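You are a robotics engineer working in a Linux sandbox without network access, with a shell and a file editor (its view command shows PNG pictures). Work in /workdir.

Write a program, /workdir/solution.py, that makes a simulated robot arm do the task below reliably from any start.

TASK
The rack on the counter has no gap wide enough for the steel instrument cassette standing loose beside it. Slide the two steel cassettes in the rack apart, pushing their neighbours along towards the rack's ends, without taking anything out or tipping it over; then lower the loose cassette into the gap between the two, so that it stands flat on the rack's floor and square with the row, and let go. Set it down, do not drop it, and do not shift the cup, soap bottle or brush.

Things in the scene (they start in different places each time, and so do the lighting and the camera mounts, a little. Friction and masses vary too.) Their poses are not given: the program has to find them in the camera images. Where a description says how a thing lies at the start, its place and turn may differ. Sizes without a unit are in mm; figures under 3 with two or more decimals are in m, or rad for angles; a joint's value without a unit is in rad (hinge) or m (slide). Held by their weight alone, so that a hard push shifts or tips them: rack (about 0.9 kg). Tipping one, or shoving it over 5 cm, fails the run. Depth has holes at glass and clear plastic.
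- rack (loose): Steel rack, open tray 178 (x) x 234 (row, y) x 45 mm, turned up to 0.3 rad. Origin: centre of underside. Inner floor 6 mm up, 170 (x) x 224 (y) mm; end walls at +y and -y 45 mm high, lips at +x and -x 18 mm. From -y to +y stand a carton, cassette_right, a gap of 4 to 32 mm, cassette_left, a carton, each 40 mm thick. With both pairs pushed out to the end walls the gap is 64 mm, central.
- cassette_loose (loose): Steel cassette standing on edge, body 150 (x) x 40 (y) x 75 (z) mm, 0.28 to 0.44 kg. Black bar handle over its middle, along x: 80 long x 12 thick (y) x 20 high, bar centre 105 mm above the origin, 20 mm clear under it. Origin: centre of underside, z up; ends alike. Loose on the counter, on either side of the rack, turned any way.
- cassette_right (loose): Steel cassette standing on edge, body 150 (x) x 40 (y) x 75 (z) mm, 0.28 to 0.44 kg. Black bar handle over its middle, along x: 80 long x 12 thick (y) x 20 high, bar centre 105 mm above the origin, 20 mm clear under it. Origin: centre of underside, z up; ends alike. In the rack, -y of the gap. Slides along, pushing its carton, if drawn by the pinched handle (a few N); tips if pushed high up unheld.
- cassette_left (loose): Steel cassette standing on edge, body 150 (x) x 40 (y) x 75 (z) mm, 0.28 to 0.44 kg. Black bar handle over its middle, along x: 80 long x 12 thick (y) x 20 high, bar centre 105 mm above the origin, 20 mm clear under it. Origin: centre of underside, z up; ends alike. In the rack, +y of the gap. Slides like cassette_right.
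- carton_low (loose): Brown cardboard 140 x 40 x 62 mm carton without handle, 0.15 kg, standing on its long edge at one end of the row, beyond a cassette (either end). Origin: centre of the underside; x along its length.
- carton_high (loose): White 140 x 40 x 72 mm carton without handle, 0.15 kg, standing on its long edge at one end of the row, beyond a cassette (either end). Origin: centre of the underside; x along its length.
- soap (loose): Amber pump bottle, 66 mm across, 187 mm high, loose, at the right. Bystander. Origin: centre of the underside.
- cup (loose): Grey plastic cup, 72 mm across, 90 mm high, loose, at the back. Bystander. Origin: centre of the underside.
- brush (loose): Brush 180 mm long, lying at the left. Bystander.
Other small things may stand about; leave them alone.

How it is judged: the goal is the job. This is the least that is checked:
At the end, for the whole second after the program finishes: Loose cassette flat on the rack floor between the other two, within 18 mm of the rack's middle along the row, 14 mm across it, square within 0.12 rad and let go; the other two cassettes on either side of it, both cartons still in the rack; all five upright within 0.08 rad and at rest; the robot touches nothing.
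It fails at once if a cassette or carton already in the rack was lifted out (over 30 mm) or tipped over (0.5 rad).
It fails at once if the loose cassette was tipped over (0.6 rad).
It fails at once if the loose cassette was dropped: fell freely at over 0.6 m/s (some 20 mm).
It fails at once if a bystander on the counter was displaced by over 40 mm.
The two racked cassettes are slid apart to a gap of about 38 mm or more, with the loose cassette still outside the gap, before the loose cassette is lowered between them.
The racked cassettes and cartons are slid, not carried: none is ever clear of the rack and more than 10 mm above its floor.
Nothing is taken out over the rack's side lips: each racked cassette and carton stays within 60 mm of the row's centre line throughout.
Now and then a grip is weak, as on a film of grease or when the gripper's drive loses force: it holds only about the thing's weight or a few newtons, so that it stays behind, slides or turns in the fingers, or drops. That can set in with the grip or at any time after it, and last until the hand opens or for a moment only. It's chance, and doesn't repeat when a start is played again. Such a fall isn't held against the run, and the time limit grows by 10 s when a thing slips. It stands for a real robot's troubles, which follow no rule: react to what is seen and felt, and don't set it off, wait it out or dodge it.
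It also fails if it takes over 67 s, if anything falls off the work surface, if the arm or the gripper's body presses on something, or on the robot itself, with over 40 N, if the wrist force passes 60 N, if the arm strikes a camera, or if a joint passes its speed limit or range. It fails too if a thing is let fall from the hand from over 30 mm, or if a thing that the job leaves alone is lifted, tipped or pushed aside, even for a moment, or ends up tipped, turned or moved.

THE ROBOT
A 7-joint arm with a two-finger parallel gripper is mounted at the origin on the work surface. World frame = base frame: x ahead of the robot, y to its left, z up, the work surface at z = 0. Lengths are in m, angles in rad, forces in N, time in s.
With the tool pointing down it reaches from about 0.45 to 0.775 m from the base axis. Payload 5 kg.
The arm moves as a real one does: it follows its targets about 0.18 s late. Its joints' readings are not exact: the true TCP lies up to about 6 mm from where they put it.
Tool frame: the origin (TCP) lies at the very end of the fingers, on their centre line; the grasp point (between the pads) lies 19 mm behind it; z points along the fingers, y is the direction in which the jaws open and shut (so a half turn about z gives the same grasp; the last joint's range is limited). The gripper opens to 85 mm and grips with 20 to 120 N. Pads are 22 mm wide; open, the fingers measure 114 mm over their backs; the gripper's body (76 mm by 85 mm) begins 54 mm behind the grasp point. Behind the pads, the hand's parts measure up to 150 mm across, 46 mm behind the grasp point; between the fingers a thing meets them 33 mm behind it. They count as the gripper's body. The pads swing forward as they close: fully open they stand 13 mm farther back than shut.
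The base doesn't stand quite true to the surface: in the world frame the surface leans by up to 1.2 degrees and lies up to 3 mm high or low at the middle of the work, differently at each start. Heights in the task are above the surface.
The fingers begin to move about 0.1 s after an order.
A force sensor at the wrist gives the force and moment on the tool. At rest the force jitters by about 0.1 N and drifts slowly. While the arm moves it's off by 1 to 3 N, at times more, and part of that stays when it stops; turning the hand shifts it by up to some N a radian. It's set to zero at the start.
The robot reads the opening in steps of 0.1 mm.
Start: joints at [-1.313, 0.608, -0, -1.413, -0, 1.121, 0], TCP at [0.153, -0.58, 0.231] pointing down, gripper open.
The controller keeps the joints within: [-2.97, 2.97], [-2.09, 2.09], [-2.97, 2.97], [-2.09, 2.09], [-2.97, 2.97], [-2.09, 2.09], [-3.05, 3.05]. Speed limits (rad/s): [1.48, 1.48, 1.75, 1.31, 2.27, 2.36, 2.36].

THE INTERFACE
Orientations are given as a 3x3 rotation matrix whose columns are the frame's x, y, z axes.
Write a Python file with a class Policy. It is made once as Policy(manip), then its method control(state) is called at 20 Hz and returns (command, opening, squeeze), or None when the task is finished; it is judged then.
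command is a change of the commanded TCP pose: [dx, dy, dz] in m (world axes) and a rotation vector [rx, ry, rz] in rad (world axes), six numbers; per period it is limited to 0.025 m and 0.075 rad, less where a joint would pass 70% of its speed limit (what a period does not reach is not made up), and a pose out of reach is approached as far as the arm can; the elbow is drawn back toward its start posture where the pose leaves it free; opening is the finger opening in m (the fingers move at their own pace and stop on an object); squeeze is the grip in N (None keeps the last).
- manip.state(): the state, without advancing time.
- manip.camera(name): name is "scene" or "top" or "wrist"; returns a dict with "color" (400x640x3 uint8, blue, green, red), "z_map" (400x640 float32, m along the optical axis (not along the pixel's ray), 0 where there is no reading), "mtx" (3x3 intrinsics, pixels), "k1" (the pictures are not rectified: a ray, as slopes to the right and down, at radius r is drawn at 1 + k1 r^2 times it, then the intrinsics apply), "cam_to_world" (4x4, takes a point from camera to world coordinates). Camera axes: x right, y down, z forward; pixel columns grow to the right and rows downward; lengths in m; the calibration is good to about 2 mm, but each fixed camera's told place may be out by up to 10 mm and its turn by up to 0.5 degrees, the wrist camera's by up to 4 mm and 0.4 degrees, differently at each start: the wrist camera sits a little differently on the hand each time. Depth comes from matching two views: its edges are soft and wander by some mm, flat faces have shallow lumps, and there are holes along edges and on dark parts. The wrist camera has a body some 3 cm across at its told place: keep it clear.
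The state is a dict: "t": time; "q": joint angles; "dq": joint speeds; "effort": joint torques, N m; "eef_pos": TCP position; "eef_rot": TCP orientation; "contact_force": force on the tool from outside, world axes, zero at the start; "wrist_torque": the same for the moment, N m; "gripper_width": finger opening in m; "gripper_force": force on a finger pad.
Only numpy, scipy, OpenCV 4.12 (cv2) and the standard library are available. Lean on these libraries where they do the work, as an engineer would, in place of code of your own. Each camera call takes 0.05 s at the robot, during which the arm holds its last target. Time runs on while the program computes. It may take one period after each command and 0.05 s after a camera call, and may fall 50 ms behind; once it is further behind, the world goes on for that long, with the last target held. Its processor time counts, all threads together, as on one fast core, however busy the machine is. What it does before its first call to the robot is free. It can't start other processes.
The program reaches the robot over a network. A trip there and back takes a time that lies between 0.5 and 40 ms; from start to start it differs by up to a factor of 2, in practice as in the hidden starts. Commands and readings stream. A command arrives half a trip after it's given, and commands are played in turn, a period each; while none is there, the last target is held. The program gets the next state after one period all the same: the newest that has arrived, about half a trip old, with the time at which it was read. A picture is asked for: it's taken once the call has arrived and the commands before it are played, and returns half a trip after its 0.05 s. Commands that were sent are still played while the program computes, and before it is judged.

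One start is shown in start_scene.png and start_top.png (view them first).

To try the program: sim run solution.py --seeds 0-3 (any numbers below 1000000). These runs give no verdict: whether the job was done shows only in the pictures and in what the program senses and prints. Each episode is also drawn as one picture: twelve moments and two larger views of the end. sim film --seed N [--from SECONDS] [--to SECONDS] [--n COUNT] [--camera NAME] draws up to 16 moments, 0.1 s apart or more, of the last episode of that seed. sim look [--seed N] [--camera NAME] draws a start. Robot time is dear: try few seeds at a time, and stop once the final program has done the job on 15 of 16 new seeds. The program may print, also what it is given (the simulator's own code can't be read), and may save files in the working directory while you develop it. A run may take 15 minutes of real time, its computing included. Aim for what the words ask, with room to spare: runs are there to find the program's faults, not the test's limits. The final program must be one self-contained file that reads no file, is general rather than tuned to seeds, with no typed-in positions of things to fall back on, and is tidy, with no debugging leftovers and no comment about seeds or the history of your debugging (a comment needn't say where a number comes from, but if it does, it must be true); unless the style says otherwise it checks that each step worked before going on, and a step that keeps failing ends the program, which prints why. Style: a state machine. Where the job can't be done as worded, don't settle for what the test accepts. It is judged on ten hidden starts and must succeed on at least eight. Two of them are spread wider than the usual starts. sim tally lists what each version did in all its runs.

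View /workdir/start_scene.png

View /workdir/start_top.png

```bash
cd /workdir; ls -la; sim --help; sim run --help; sim look --help; sim film --help; nproc; python3 -c "import numpy,scipy,cv2;print(numpy.__version__,scipy.__version__,cv2.__version__)"; python3 -c "import matplotlib"
```

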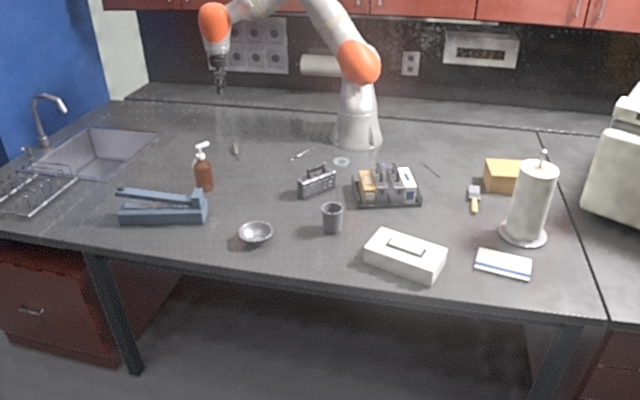

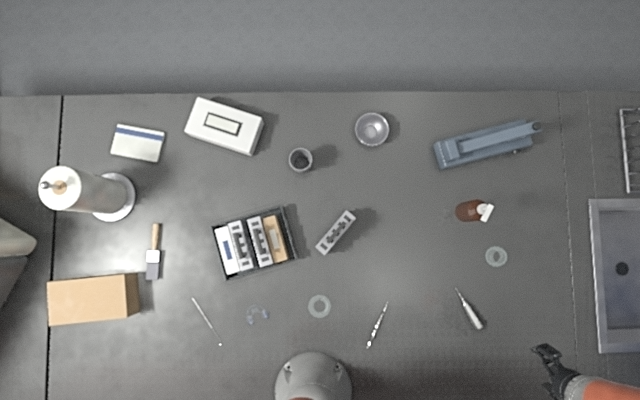

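```text
total 696
drwxr-xr-x  3 agent agent   4096 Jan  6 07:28 .
drwxr-xr-x 23 root  root    4096 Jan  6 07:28 ..
drwxr-xr-x  2 agent agent   4096 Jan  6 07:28 pics
-rw-r--r--  1 agent agent 361032 Jan  1  1970 start_scene.png
-rw-r--r--  1 agent agent 334580 Jan  1  1970 start_top.png
usage: sim [-h] {run,look,film,tally} ...

positional arguments:
  {run,look,film,tally}

options:
  -h, --help            show this help message and exit
usage: sim run [-h] [--seeds SEEDS] [--film] program

positional arguments:
  program

options:
  -h, --help     show this help message and exit
  --seeds SEEDS
  --film
usage: sim look [-h] [--seed SEED] [--camera CAMERA]

options:
  -h, --help       show this help message and exit
  --seed SEED
  --camera CAMERA
usage: sim film [-h] [--seed SEED] [--from START] [--to STOP] [--n N]
                [--camera CAMERA]

options:
  -h, --help       show this help message and exit
  --seed SEED
  --from START
  --to STOP
  --n N
  --camera CAMERA
4
2.3.5 1.16.1 4.12.0
Traceback (most recent call last):
  File "<string>", line 1, in <module>
    import matplotlib
ModuleNotFoundError: No module named 'matplotlib'
```

```bash
cd /workdir; mkdir -p data; cat > probe.py <<'E'
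import numpy as np, pickle, time, os
class Policy:
    def __init__(s,m):
        s.m=m
    def control(s,st):
        d={'st':st}
        for c in ['top','scene','wrist']: d[c]=s.m.camera(c)
        n=len(os.listdir('/workdir/data'))
        pickle.dump(d,open(f'/workdir/data/p{n}.pkl','wb'))
        np.set_printoptions(precision=4,suppress=True)
        if n==0:
            print(st)
            for c in ['top','scene','wrist']: print(c,d[c]['mtx'],d[c]['k1'],d[c]['cam_to_world'],sep='\n')
        return None
E
time sim run probe.py --seeds 0-7; ls data pics; sim tally
```

```text
seed 0: ran (1.5 s)
  peaks (forces smoothed over 0.04 s; joint_speed as a share of its limit): {'wrist_N': 0.04, 'joint_speed': 0.0}
seed 1: ran (1.51 s)
  peaks (forces smoothed over 0.04 s; joint_speed as a share of its limit): {'wrist_N': 0.05, 'joint_speed': 0.0}
seed 2: ran (1.54 s)
  peaks (forces smoothed over 0.04 s; joint_speed as a share of its limit): {'wrist_N': 0.05, 'joint_speed': 0.0}
  printed:
    {'t': 0.0, 'q': array([-1.313 ,  0.6078,  0.    , -1.4132, -0.    ,  1.1206,  0.    ]), 'dq': array([ 0.0004,  0.0001,  0.0007, -0.001 ,  0.0003, -0.0003,  0.0002]), 'effort': array([ -0.392 , -57.6691,  -0.6716,  24.1733,  -0.6591,  -0.0541,
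            -0.0016]), 'eef_pos': array([ 0.153 , -0.5802,  0.2313]), 'eef_rot': array([[ 0.255 , -0.9669, -0.    ],
           [-0.9669, -0.255 ,  0.    ],
           [-0.    ,  0.    , -1.    ]]), 'contact_force': array([0., 0., 0.]), 'wrist_torque': array([ 0.0015,  0.0079, -0.0043]), 'gripper_force': 0.0, 'gripper_width': 0.08539799999999999}
    top
    [[368.4408   0.     321.5372]
     [  0.     368.4408 197.6135]
     [  0.       0.       1.    ]]
    -0.02966426183489333
    [[ 0.0114 -0.9947  0.1019  0.5005]
     [-0.9999 -0.0125 -0.0102 -0.0125]
     [ 0.0114 -0.1018 -0.9947  1.2052]
     [ 0.      0.      0.      1.    ]]
    scene
    [[463.9319   0.     321.8312]
     [  0.     463.9319 197.4239]
     [  0.       0.       1.    ]]
    -0.10115360893747287
    [[-0.2053  0.5429 -0.8143  1.9414]
     [ 0.9787  0.11   -0.1734  0.2632]
     [-0.0045 -0.8326 -0.5539  0.9251]
     [ 0.      0.      0.      1.    ]]
    wrist
    [[298.0279   0.     314.7914]
     [  0.     298.0279 202.1872]
     [  0.       0.       1.    ]]
    -0.01528017254522819
    [[-0.9669 -0.2462 -0.0671  0.1733]
     [-0.2552  0.9332  0.2529 -0.6432]
     [ 0.0004  0.2616 -0.9652  0.3753]
     [ 0.      0.      0.      1.    ]]
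seed 3: ran (1.52 s)
  peaks (forces smoothed over 0.04 s; joint_speed as a share of its limit): {'wrist_N': 0.03, 'joint_speed': 0.0}
seed 4: ran (1.52 s)
  peaks (forces smoothed over 0.04 s; joint_speed as a share of its limit): {'wrist_N': 0.05, 'joint_speed': 0.0}
seed 5: ran (1.51 s)
  peaks (forces smoothed over 0.04 s; joint_speed as a share of its limit): {'wrist_N': 0.04, 'joint_speed': 0.0}
seed 6: ran (1.51 s)
  peaks (forces smoothed over 0.04 s; joint_speed as a share of its limit): {'wrist_N': 0.04, 'joint_speed': 0.0}
seed 7: ran (1.53 s)
  peaks (forces smoothed over 0.04 s; joint_speed as a share of its limit): {'wrist_N': 0.03, 'joint_speed': 0.0}
8 run
data:
p0.pkl
p1.pkl
p2.pkl
p3.pkl
p4.pkl
p5.pkl
p6.pkl
p7.pkl

pics:
version 1, probe.py: 8 runs, on seeds 0-7; peak wrist force 0 N, highest fall 0 mm, largest shift of a thing to be left alone 0 mm
The program as it stands hasn't run.

real	0m6.599s
user	0m0.016s
sys	0m0.008s
```

```bash
cd /workdir; cat > v.py <<'E'
import pickle,cv2,numpy as np
ims=[];deps=[]
for n in range(8):
    d=pickle.load(open(f'data/p{n}.pkl','rb'))['top']
    ims.append(cv2.resize(d['color'][110:350,130:490],None,fx=1.5,fy=1.5,interpolation=cv2.INTER_CUBIC))
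    z=d['z_map'];v,u=np.mgrid[:400,:640];K=d['mtx']
    xy=cv2.undistortPoints(np.stack([u,v],-1).reshape(-1,1,2).astype(float),K,np.array([d['k1'],0,0,0])).reshape(400,640,2)
    P=np.dstack([xy*z[...,None],z])@d['cam_to_world'][:3,:3].T+d['cam_to_world'][:3,3]
    h=cv2.applyColorMap(np.clip((P[...,2]+.02)/.15*255,0,255).astype('u1'),cv2.COLORMAP_TURBO);h[z==0]=0
    deps.append(cv2.resize(h[110:350,130:490],None,fx=1.5,fy=1.5,interpolation=cv2.INTER_NEAREST))
ims.append(ims[0]*0);deps.append(ims[0]*0)
cv2.imwrite('a.png',np.vstack([np.hstack(ims[i:i+3]) for i in (0,3,6)]))
cv2.imwrite('b.png',np.vstack([np.hstack(deps[i:i+3]) for i in (0,3,6)]))
cv2.imwrite('c.png',pickle.load(open(f'data/p0.pkl','rb'))['wrist']['color'])
E
python3 v.py
```

View /workdir/a.png

View /workdir/b.png

View /workdir/c.png

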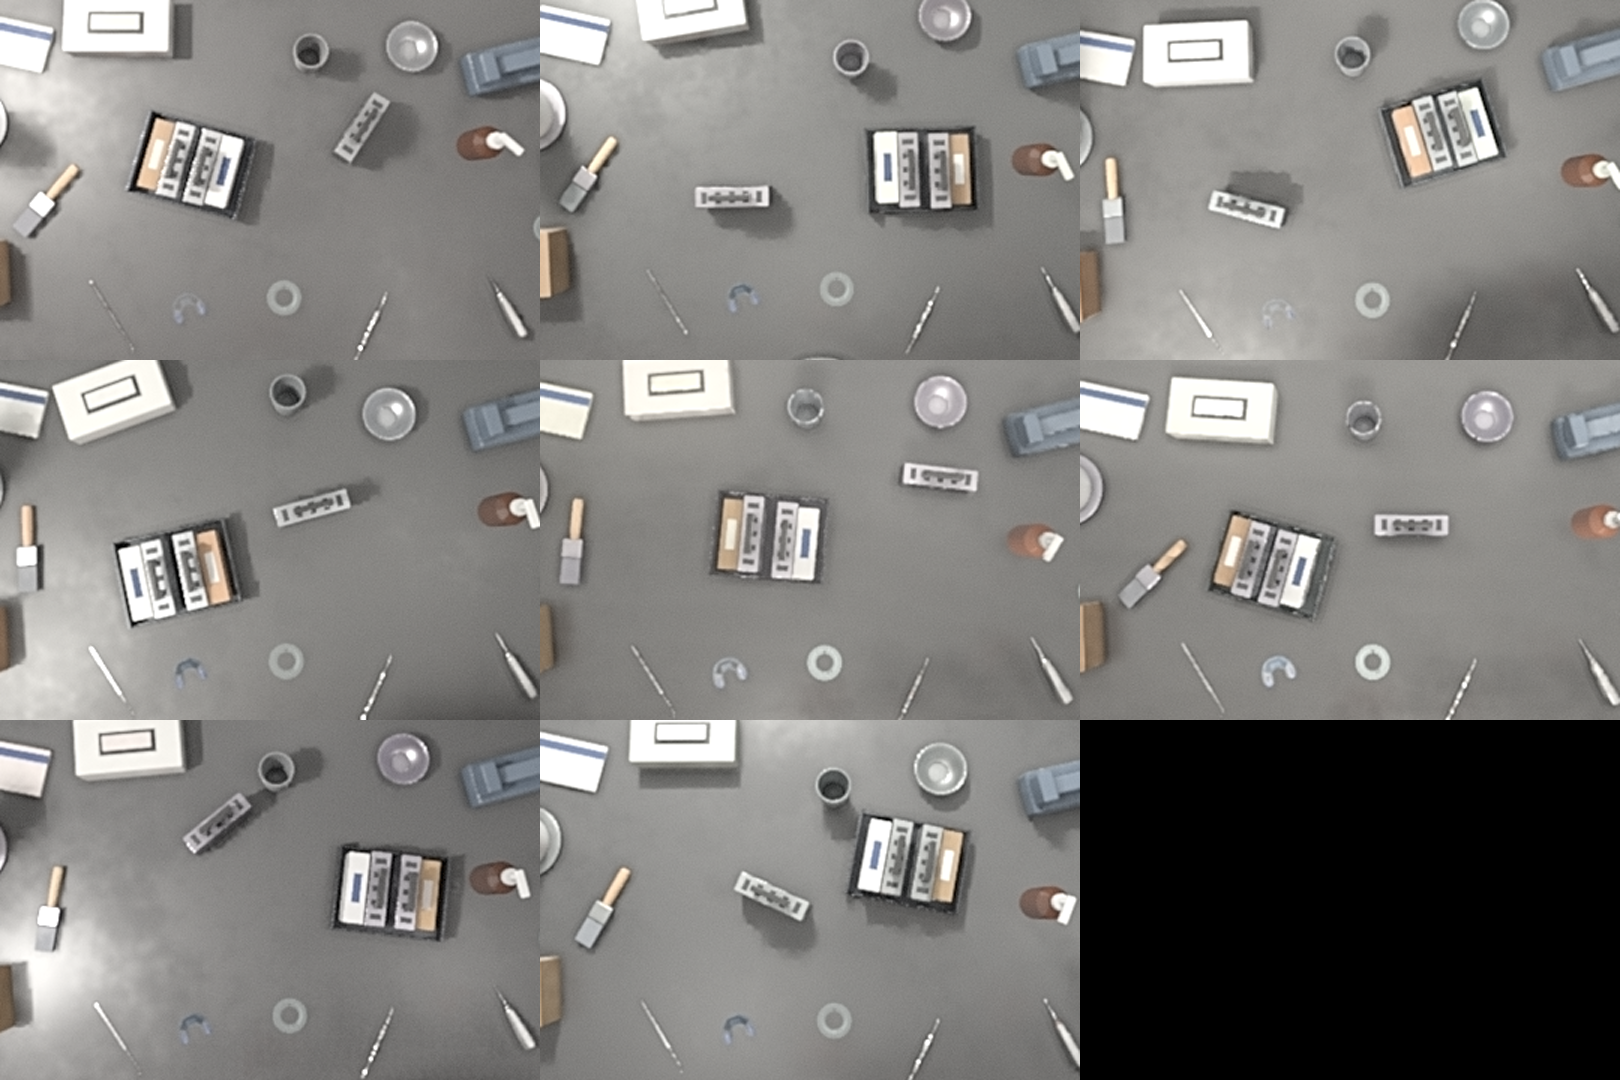

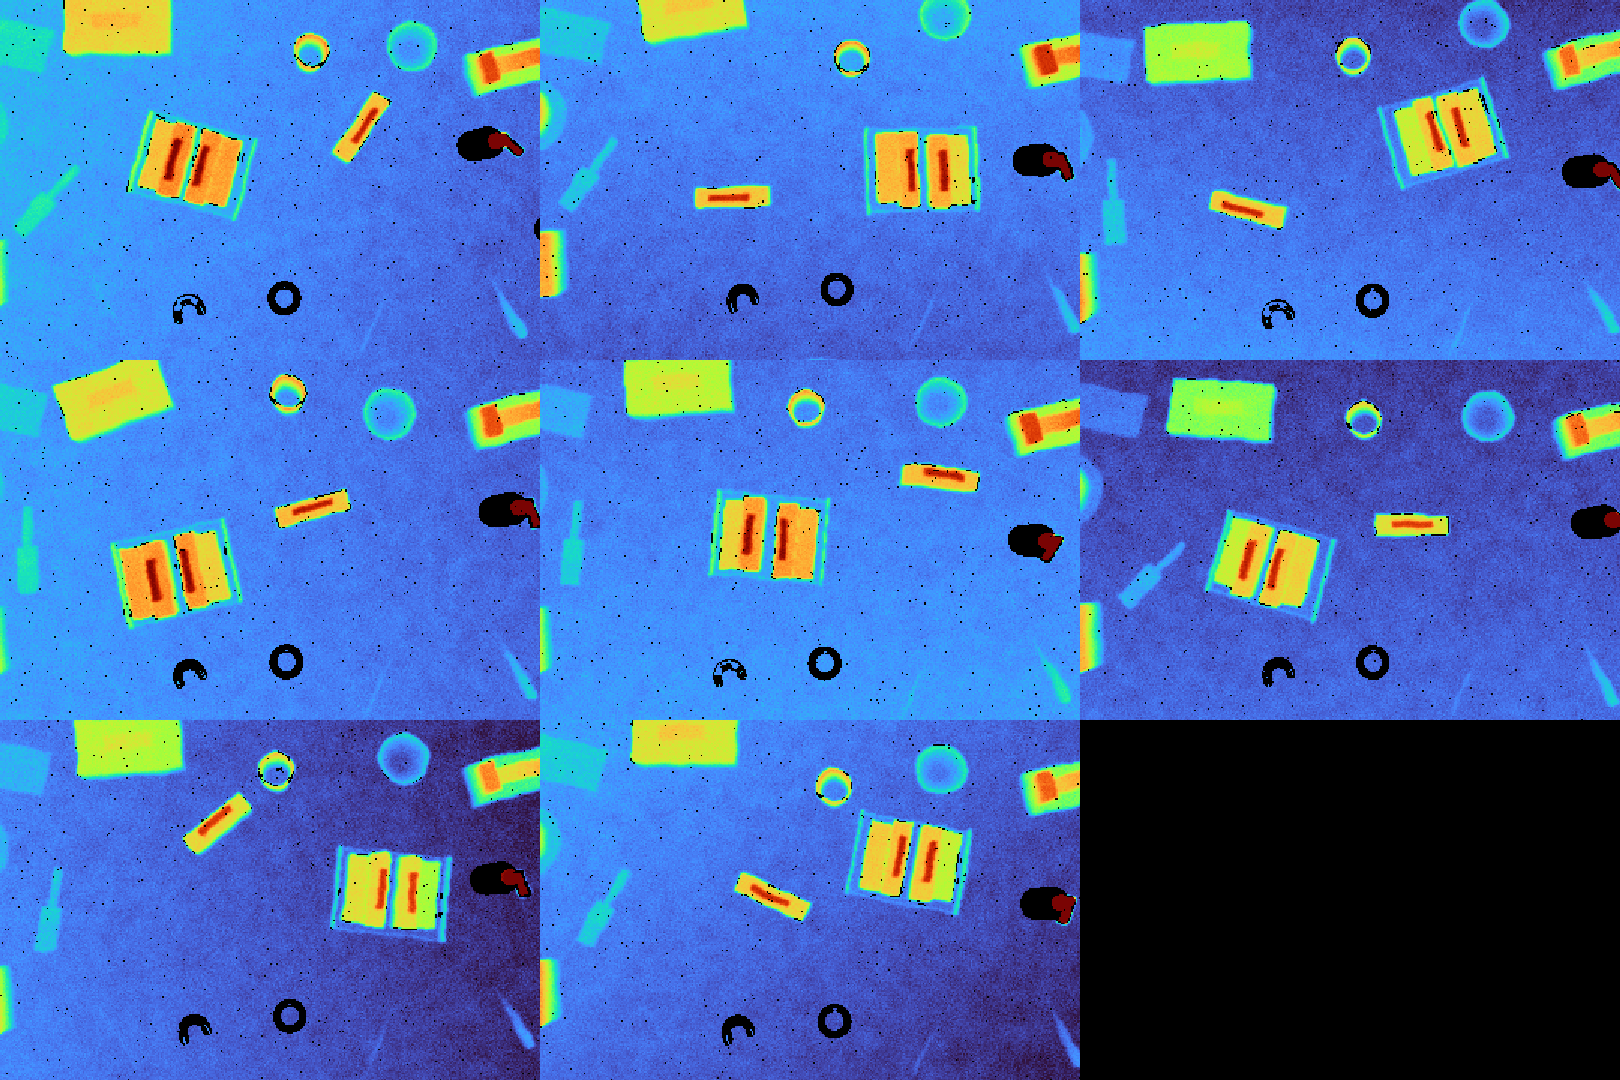

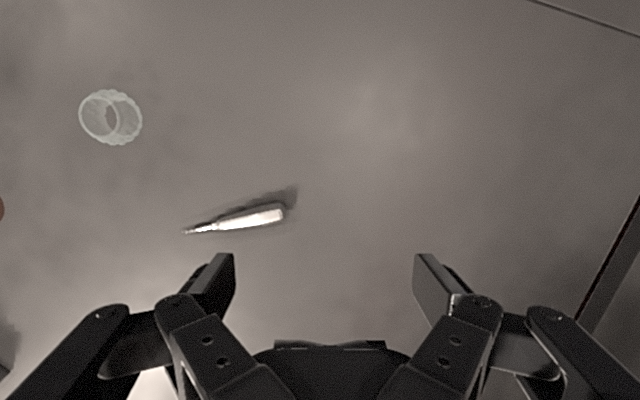

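```bash
cd /workdir; cat > probe2.py <<'E'
import numpy as np, pickle, cv2, os
from scipy.spatial.transform import Rotation as Rot
from scipy import ndimage as ndi
def cloud(d):
    z=d['z_map'];v,u=np.mgrid[:400:,:640];K=d['mtx']
    a=np.dstack([(u-K[0,2])/K[0,0],(v-K[1,2])/K[1,1]]);xy=a
    for i in range(3): xy=a/(1+d['k1']*(xy**2).sum(-1,keepdims=True))
    return np.dstack([xy*z[...,None],z])@d['cam_to_world'][:3,:3].T+d['cam_to_world'][:3,3]
def handles(d):
    P=cloud(d);ok=(d['z_map']>0)&(P[...,0]>.35)&(P[...,0]<.9)&(abs(P[...,1])<.5)
    Q=P[ok][::11];A=np.c_[Q[:,:2],np.ones(len(Q))];m=abs(Q[:,2])<.04
    for t in (.015,.008,.005,.004):
        c=np.linalg.lstsq(A[m],Q[m,2],rcond=None)[0];m=abs(A@c-Q[:,2])<t
    h=P[...,2]-P[...,:2]@c[:2]-c[2]
    L,n=ndi.label(ok&(h>.098)&(h<.135));out=[]
    for i in range(1,n+1):
        q=P[L==i][:,:2]
        if len(q)<30: continue
        w,V=np.linalg.eigh(np.cov(q.T));l=np.sqrt(12*w)
        if .06<l[1]<.1 and l[0]<.025: out.append((q.mean(0),np.arctan(V[1,1]/V[0,1]),l))
    return out,c
def R(y): return np.array([[np.cos(y),np.sin(y),0],[np.sin(y),-np.cos(y),0],[0,0,-1]])
class Policy:
    def __init__(s,m): s.m=m;s.g=s.run();s.o=.032;s.log=[];s.pics=[]
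    def control(s,st):
        s.st=st;s.log.append(st)
        try: return next(s.g),s.o,40
        except StopIteration: return None
    def move(s,p,y,T):
        p=np.array(p);rv=Rot.from_matrix(R(y)@s.R.T).as_rotvec();n=int(T*20);u=np.linspace(0,1,n+1);u=np.diff(u*u*(3-2*u))
        for k in u: yield np.r_[(p-s.p)*k,rv*k]
        s.p=p;s.R=R(y)
        for i in range(14): yield np.zeros(6)
        print(s.st['t'],s.st['eef_pos']-p,s.st['contact_force'],s.st['q'],s.st['gripper_width'])
    def pic(s): s.pics.append((s.st,s.m.camera('wrist')))
    def run(s):
        np.set_printoptions(precision=4,suppress=True)
        s.p=s.st['eef_pos'].copy();s.R=s.st['eef_rot'].copy()
        top=s.m.camera('top');H,c=handles(top);print(H,c)
        s.pic()
        i=np.argmax([sum(np.linalg.norm(a[0]-b[0]) for b in H) for a in H]);lo=H.pop(i)
        mid=(H[0][0]+H[1][0])/2;y=H[0][1];ax=np.array([np.cos(y),np.sin(y)])
        yield from s.move([*(mid-ax*.03),.27],y,3);s.pic()
        yield from s.move([*(mid-ax*.03),.19],y,1);s.pic()
        s.o=.085
        yield from s.move([*(mid-ax*.03),.19],y,.5);s.pic()
        s.o=.032
        yield from s.move([*H[0][0],.145],y,1);s.pic()
        s.o=0
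        yield from s.move([*H[0][0],.19],y,.6);s.pic()
        s.o=.032
        yield from s.move([*lo[0],.19],lo[1],2);s.pic()
        pickle.dump((top,s.pics,s.log),open(f'/workdir/data/w{int(abs(mid[1])*1e4)}.pkl','wb'))
E
sim run probe2.py --seeds 0-2; ls data pics
```

```text
seed 0: ran (14.13 s)
  peaks (forces smoothed over 0.04 s; joint_speed as a share of its limit): {'wrist_N': 1.04, 'joint_speed': 0.5}
  printed:
    [(array([ 0.583 , -0.0719]), np.float64(-1.3019853483022834), array([0.0121, 0.0762])), (array([0.4616, 0.1669]), np.float64(0.19182330363219824), array([0.0149, 0.0818])), (array([0.4465, 0.2316]), np.float64(0.1774100774432292), array([0.0178, 0.0817]))] [-0.0021  0.013   0.0053]
    3.825 [ 0.014  -0.0094  0.0093] [-1.951  -0.9811 -0.069 ] [ 0.021   0.3265  0.4619 -1.7461 -0.1552  1.1189  0.3397] 0.031992
    5.5917 [ 0.014  -0.0094  0.0093] [-1.8553 -0.9755  0.0872] [ 0.1954  0.4145  0.2495 -1.8332 -0.1208  0.9218  0.3072] 0.031992
    6.8583 [ 0.014  -0.0094  0.0093] [-1.8127 -0.9708  0.114 ] [ 0.2564  0.4093  0.1732 -1.8332 -0.0821  0.9192  0.2744] 0.08501099999999999
    8.625 [ 0.014  -0.0094  0.0093] [-1.6764 -0.9736  0.1534] [ 0.2531  0.5247  0.0848 -1.7887 -0.0539  0.8436  0.1711] 0.031992
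    9.9917 [ 0.014  -0.0094  0.0093] [-1.6529 -1.0829 -0.0942] [ 0.2739  0.4543  0.0575 -1.757  -0.0285  0.9444  0.1508] 0.0
    12.7583 [ 0.014  -0.0094  0.0093] [-0.151   0.2876  0.1557] [-0.0161  0.6593 -0.192  -1.4286  0.1475  1.0726  1.0619] 0.031992
seed 1: ran (14.16 s)
  peaks (forces smoothed over 0.04 s; joint_speed as a share of its limit): {'wrist_N': 1.18, 'joint_speed': 0.36}
  printed:
    [(array([ 0.6086, -0.1892]), np.float64(0.2592557343385191), array([0.0163, 0.0835])), (array([ 0.5986, -0.1392]), np.float64(0.2879188110993931), array([0.0156, 0.0806])), (array([0.4557, 0.2411]), np.float64(1.3009037320739836), array([0.0123, 0.0816]))] [-0.0197  0.0055  0.0086]
    3.8333 [-0. -0. -0.] [ 0.2038  1.4827 -0.1863] [-0.4454  0.5801  0.2382 -1.3696 -0.1388  1.2082 -0.4548] 0.031992
    5.6 [-0. -0.  0.] [0.2254 1.5693 0.2363] [-0.3691  0.6571  0.1187 -1.4513 -0.0841  1.0381 -0.4914] 0.031992
    6.8667 [ 0. -0.  0.] [0.226  1.5049 0.2407] [-0.3408  0.6554  0.0758 -1.4513 -0.0536  1.0369 -0.5126] 0.08501099999999999
    8.6417 [-0. -0.  0.] [0.097  1.3995 0.2058] [-0.3239  0.7889  0.0369 -1.3397 -0.0309  1.0135 -0.5408] 0.031992
    10.0083 [ 0. -0.  0.] [ 0.205   1.4425 -0.0046] [-0.3154  0.7342  0.0232 -1.3102 -0.0175  1.0973 -0.5495] 0.0
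    12.775 [-0. -0. -0.] [-0.6266  1.6877  0.1947] [ 0.3283  0.4954  0.2074 -1.7319 -0.1227  0.927  -0.7156] 0.031992
seed 2: ran (14.27 s)
  peaks (forces smoothed over 0.04 s; joint_speed as a share of its limit): {'wrist_N': 1.06, 'joint_speed': 0.51}
  printed:
    [(array([ 0.6293, -0.1773]), np.float64(-0.5793685712001072), array([0.012 , 0.0846])), (array([0.5552, 0.202 ]), np.float64(-0.2383705330505196), array([0.017 , 0.0839])), (array([0.5422, 0.147 ]), np.float64(-0.2500631535355106), array([0.0142, 0.0828]))] [0.0069 0.015  0.0022]
    3.85 [-0. -0. -0.] [0.0307 0.0663 0.2923] [ 0.0925  0.4798  0.3386 -1.5402 -0.1687  1.1506  0.7031] 0.031992
    5.6333 [-0. -0.  0.] [-0.2339  0.2047  0.2983] [ 0.2111  0.5608  0.1728 -1.6208 -0.1111  0.9696  0.6593] 0.031992
    6.9167 [-0. -0.  0.] [-0.0239  0.2196  0.3527] [ 0.2546  0.5575  0.1125 -1.6208 -0.0722  0.9673  0.6296] 0.08501099999999999
    8.7 [-0. -0.  0.] [-0.0249  0.0919  0.1111] [ 0.3105  0.6965  0.057  -1.5121 -0.0455  0.9343  0.6196] 0.031992
    10.0833 [-0. -0.  0.] [0.0161 0.28   0.0534] [ 0.3241  0.6361  0.037  -1.4834 -0.0257  1.0226  0.6056] 0.0
    12.8667 [-0.  0. -0.] [-0.0514  0.2606  0.1863] [-0.2418  0.7715 -0.0566 -1.2441  0.0437  1.1271  0.2782] 0.031992
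seed 0 drawn, picture: /workdir/pics/film_11_0.png
seed 1 drawn, picture: /workdir/pics/film_11_1.png
seed 2 drawn, picture: /workdir/pics/film_11_2.png
3 run
data:
p0.pkl
p1.pkl
p2.pkl
p3.pkl
p4.pkl
p5.pkl
p6.pkl
p7.pkl
w1641.pkl
w1744.pkl
w1992.pkl

pics:
film_11_0.png
film_11_1.png
film_11_2.png
```

```bash
cd /workdir; cat > v2.py <<'E'
import pickle,cv2,numpy as np,sys
from probe2 import cloud
top,pics,log=pickle.load(open(sys.argv[1],'rb'))
rows=[]
for st,d in pics[1:]:
    P=cloud(d)
    h=cv2.applyColorMap(np.clip((P[...,2]+.01)/.15*255,0,255).astype('u1'),cv2.COLORMAP_TURBO);h[d['z_map']==0]=0
    rows.append(np.hstack([d['color'],h]))
    T=np.eye(4);T[:3,:3]=st['eef_rot'];T[:3,3]=st['eef_pos']
np.set_printoptions(precision=4,suppress=True);print(np.linalg.inv(T)@d['cam_to_world'],d['mtx'],d['k1'])
cv2.imwrite('a.png',np.vstack(rows[:3]));cv2.imwrite('b.png',np.vstack(rows[3:]))
E
python3 v2.py data/w1641.pkl
```

View /workdir/a.png

View /workdir/b.png

View /workdir/pics/film_11_1.png

```text
[[ 0.0002 -0.9652 -0.2616  0.0661]
 [ 1.      0.0001  0.0004 -0.0036]
 [-0.0004 -0.2616  0.9652 -0.1439]
 [ 0.      0.      0.      1.    ]] [[298.0279   0.     314.7914]
 [  0.     298.0279 202.1872]
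 [  0.       0.       1.    ]] -0.01528017254522819
```

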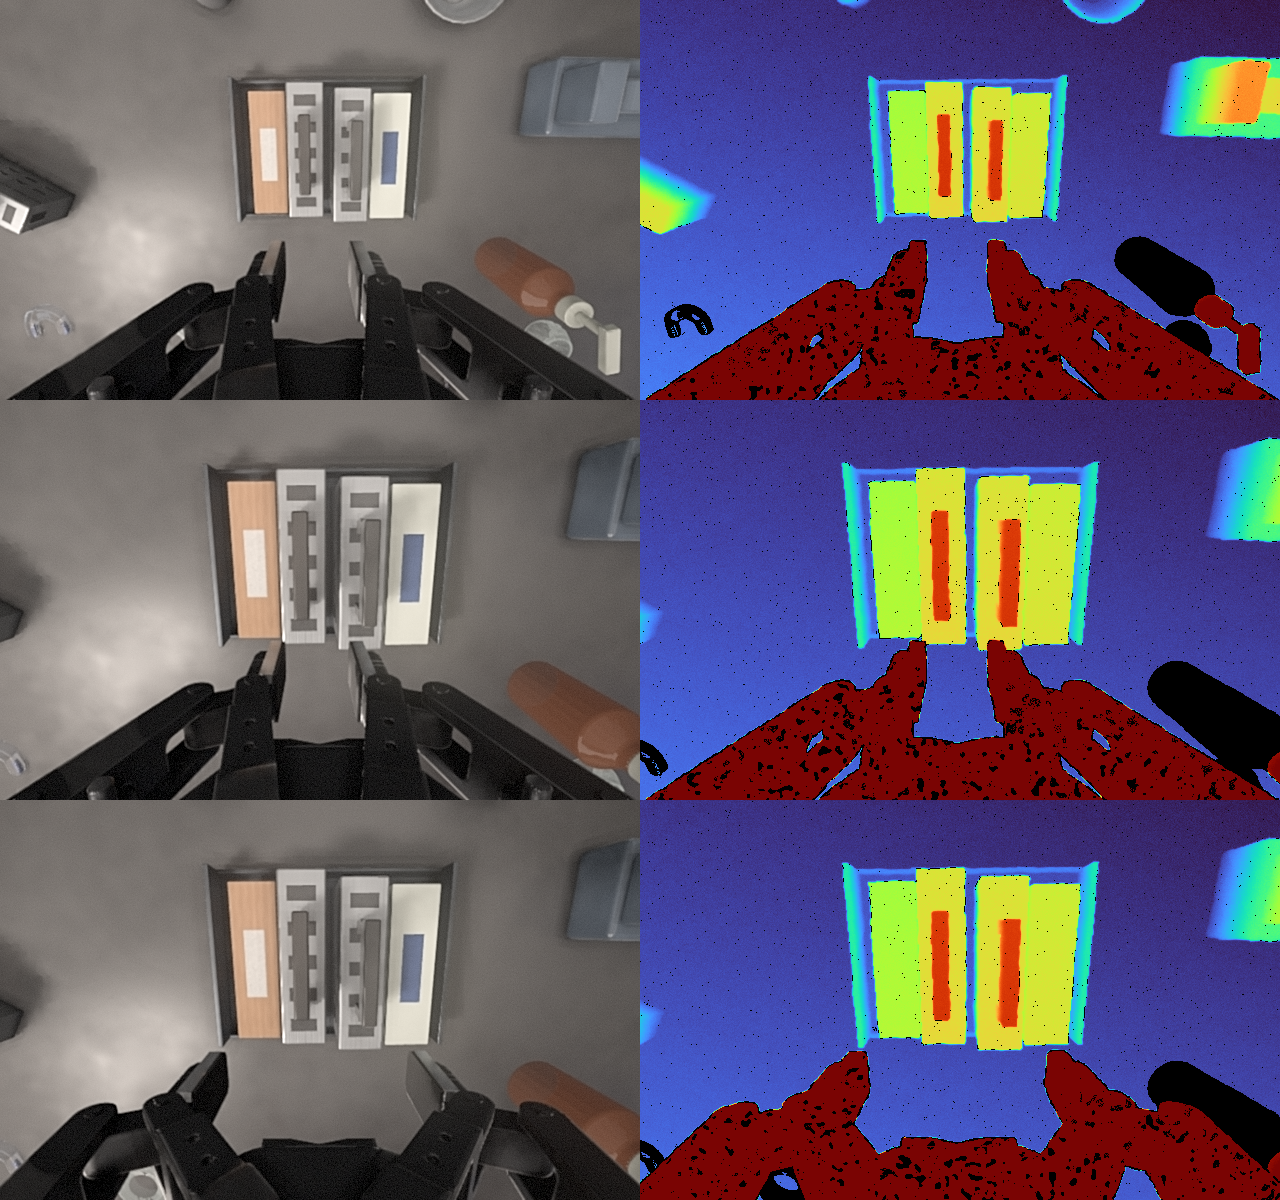

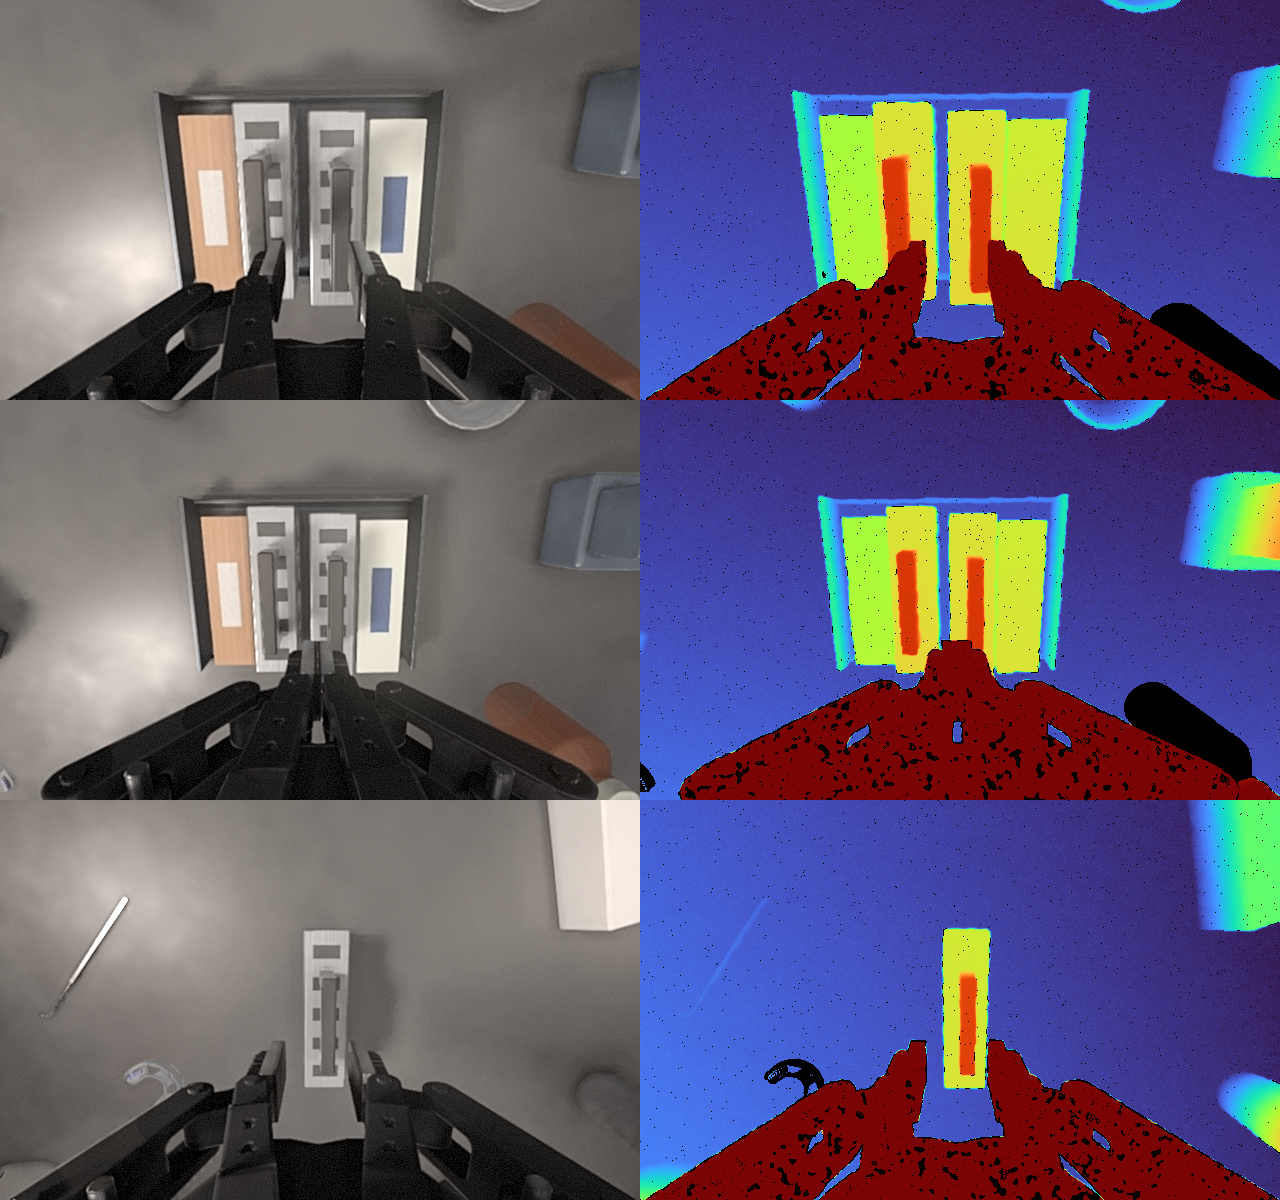

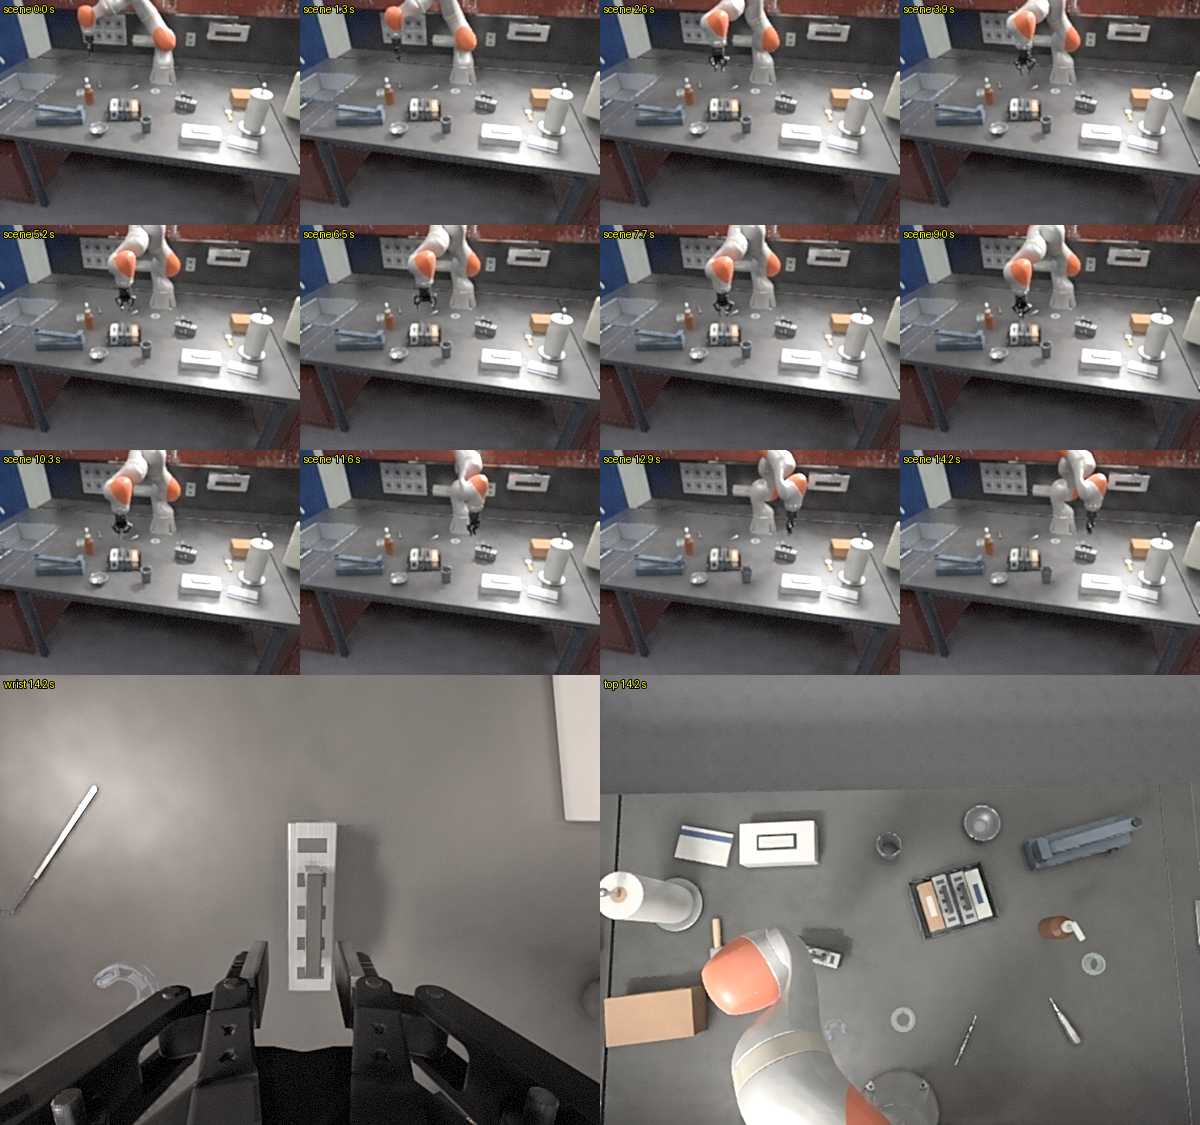

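```bash
cd /workdir; cat > v3.py <<'E'
import pickle,cv2,numpy as np,sys,glob
from probe2 import cloud
np.set_printoptions(precision=1,suppress=True,linewidth=170)
ims=[]
for f in sorted(glob.glob('data/w*.pkl')):
  top,pics,log=pickle.load(open(f,'rb'))
  print(f)
  row=[]
  for k,(st,d) in enumerate(pics):
    W=cloud(d);P=((W-st['eef_pos'])@st['eef_rot'])*1e3;ok=d['z_map']>0
    m=ok&(P[...,2]<8)&(P[...,2]>-22)&(abs(P[...,0])<25)&(abs(P[...,1])<70)
    Q=P[m];a=Q[Q[:,1]<-2];b=Q[Q[:,1]>-2]
    print(k,round(st['gripper_width']*1e3),len(a),len(b),'y',np.percentile(a[:,1],[5,50,95]),np.percentile(b[:,1],[5,50,95]),'x',np.percentile(Q[:,0],[50,80,95]),'z',np.percentile(Q[:,2],[90,98]),end=' ')
    Q=W[ok][::7];A=np.c_[Q[:,:2],np.ones(len(Q))];m=abs(Q[:,2])<.025
    for t in (.01,.005,.003,.002):
        c=np.linalg.lstsq(A[m],Q[m,2],rcond=None)[0];m=abs(A@c-Q[:,2])<t
    h=(W[...,2]-W[...,:2]@c[:2]-c[2])[ok]*1e3
    print(c*1e3,np.median(h[(h>100)&(h<125)]).round(1))
    if k in(1,2):
      im=np.zeros((400,900,3),'u1');Q=P[ok&(P[...,2]<15)]
      for (i,j,o) in((1,2,300),(0,2,750)):
        u=(Q[:,i]*5+o).astype(int);v=(Q[:,j]*5+330).astype(int);g=(abs(u-o)<(300 if i else 150))&(v>=0)&(v<400);im[v[g],u[g]]=255
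        cv2.line(im,(o,0),(o,400),(0,0,255))
      cv2.line(im,(0,330),(900,330),(0,0,255));row.append(im)
  ims.append(np.hstack(row))
cv2.imwrite('a.png',np.vstack(ims))
E
python3 v3.py 2>/dev/null
```

View /workdir/a.png

```text
data/w1641.pkl
0 85 201 240 y [-55.7 -45.6 -45. ] [39.8 40.4 55.5] x [0.3 5.9 9.1] z [-8.1 -0.6] [-19.6   7.6  14.7] 111.3
1 32 377 492 y [-33.7 -20.9 -18.5] [13.2 15.7 27.3] x [5.3 9.2 9.6] z [-2.8  4. ] [-26.3   0.4  14.9] 108.2
2 32 454 501 y [-33.3 -21.8 -18.6] [13.1 15.4 26.8] x [5.3 9.1 9.5] z [-2.8  5.3] [-26.5   0.4  15. ] 120.6
3 85 225 242 y [-65.2 -45.6 -44.8] [39.6 40.2 57.4] x [-0.3  5.7  9.1] z [-9.3 -0.9] [-26.5   0.4  14.9] 120.6
4 32 490 540 y [-32.9 -21.8 -18.6] [13.2 15.3 26.5] x [5.3 9.1 9.6] z [-3.6  3.6] [-26.5   0.5  15.2] 120.6
5 0 382 326 y [-18.7  -9.3  -2.5] [-1.3  4.3 11.9] x [5.9 9.4 9.7] z [-6.9  3.5] [-26.7   0.5  15.3] 120.5
6 32 456 501 y [-33.  -21.6 -18.6] [13.2 15.9 28.5] x [5.3 9.1 9.5] z [-4.9  3.8] [-24.7  -6.9  14.5] 114.6
data/w1744.pkl
0 85 255 301 y [-58.2 -42.6 -42.1] [43.3 43.8 57.4] x [-1.1  5.2  7.6] z [-8.8  2.3] [-3.4 19.5 -1.8] 110.8
1 32 497 545 y [-30.  -19.6 -15.5] [16.4 18.5 30.4] x [3.8 7.5 7.9] z [-5.4  5. ] [-4.1  7.1 -0.8] 121.0
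2 32 493 557 y [-29.6 -19.1 -15.4] [16.4 18.5 29.6] x [3.8 7.6 7.9] z [-4.7  5. ] [-4.3  7.  -0.4] 121.1
3 85 293 305 y [-57.  -42.5 -41.9] [43.  43.5 57.8] x [-0.7  5.2  7.6] z [-6.8 -1.5] [-4.2  6.8 -0.4] 121.1
4 32 499 568 y [-29.4 -19.3 -15.5] [16.4 19.  32.9] x [3.7 7.5 7.9] z [-4.1  3.6] [-4.2  6.7  0. ] 120.9
5 0 310 473 y [-17.   -7.7  -2.5] [-1.1  5.3 15.1] x [6.3 7.8 8.1] z [-5.9  2.9] [-4.4  6.5 -0.1] 120.9
6 32 486 549 y [-29.3 -19.3 -15.4] [16.4 18.  30.3] x [3.7 7.6 8. ] z [-5.3  4.6] [-6.5 11.4 -0.4] 115.0
data/w1992.pkl
0 85 167 245 y [-60.7 -42.8 -41.3] [43.7 44.3 55.9] x [-1.4  4.6  8.1] z [-5.9  1.5] [ 0.6 20.5  8.1] 110.1
1 32 404 533 y [-30.  -18.5 -14.7] [17.  18.9 29.8] x [4.6 8.7 9. ] z [-4.8  5.4] [-9.4 12.6  7.1] 118.1
2 32 419 533 y [-29.4 -18.6 -14.7] [17.  18.8 30.1] x [4.8 8.6 9.1] z [-3.8  4.4] [-9.6 12.3  7.2] 120.5
3 85 170 251 y [-55.4 -42.8 -41.1] [43.4 44.  62.7] x [-1.1  5.3  8.1] z [-6.7  4. ] [-9.6 12.1  7.2] 120.4
4 32 426 549 y [-29.3 -18.2 -14.8] [17.1 18.5 30.1] x [4.6 8.6 9. ] z [-3.8  3.3] [-10.   12.5   7.6] 120.4
5 0 282 423 y [-36.1  -7.3  -2.5] [-1.1  5.9 18.5] x [5.7 8.8 9.1] z [-6.2  3.4] [-10.1  12.2   7.6] 119.0
6 32 391 498 y [-29.1 -18.3 -14.7] [17.1 19.  31.5] x [4.8 8.6 8.9] z [-5.3  4.4] [-4.  13.1  5. ] 114.7
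```

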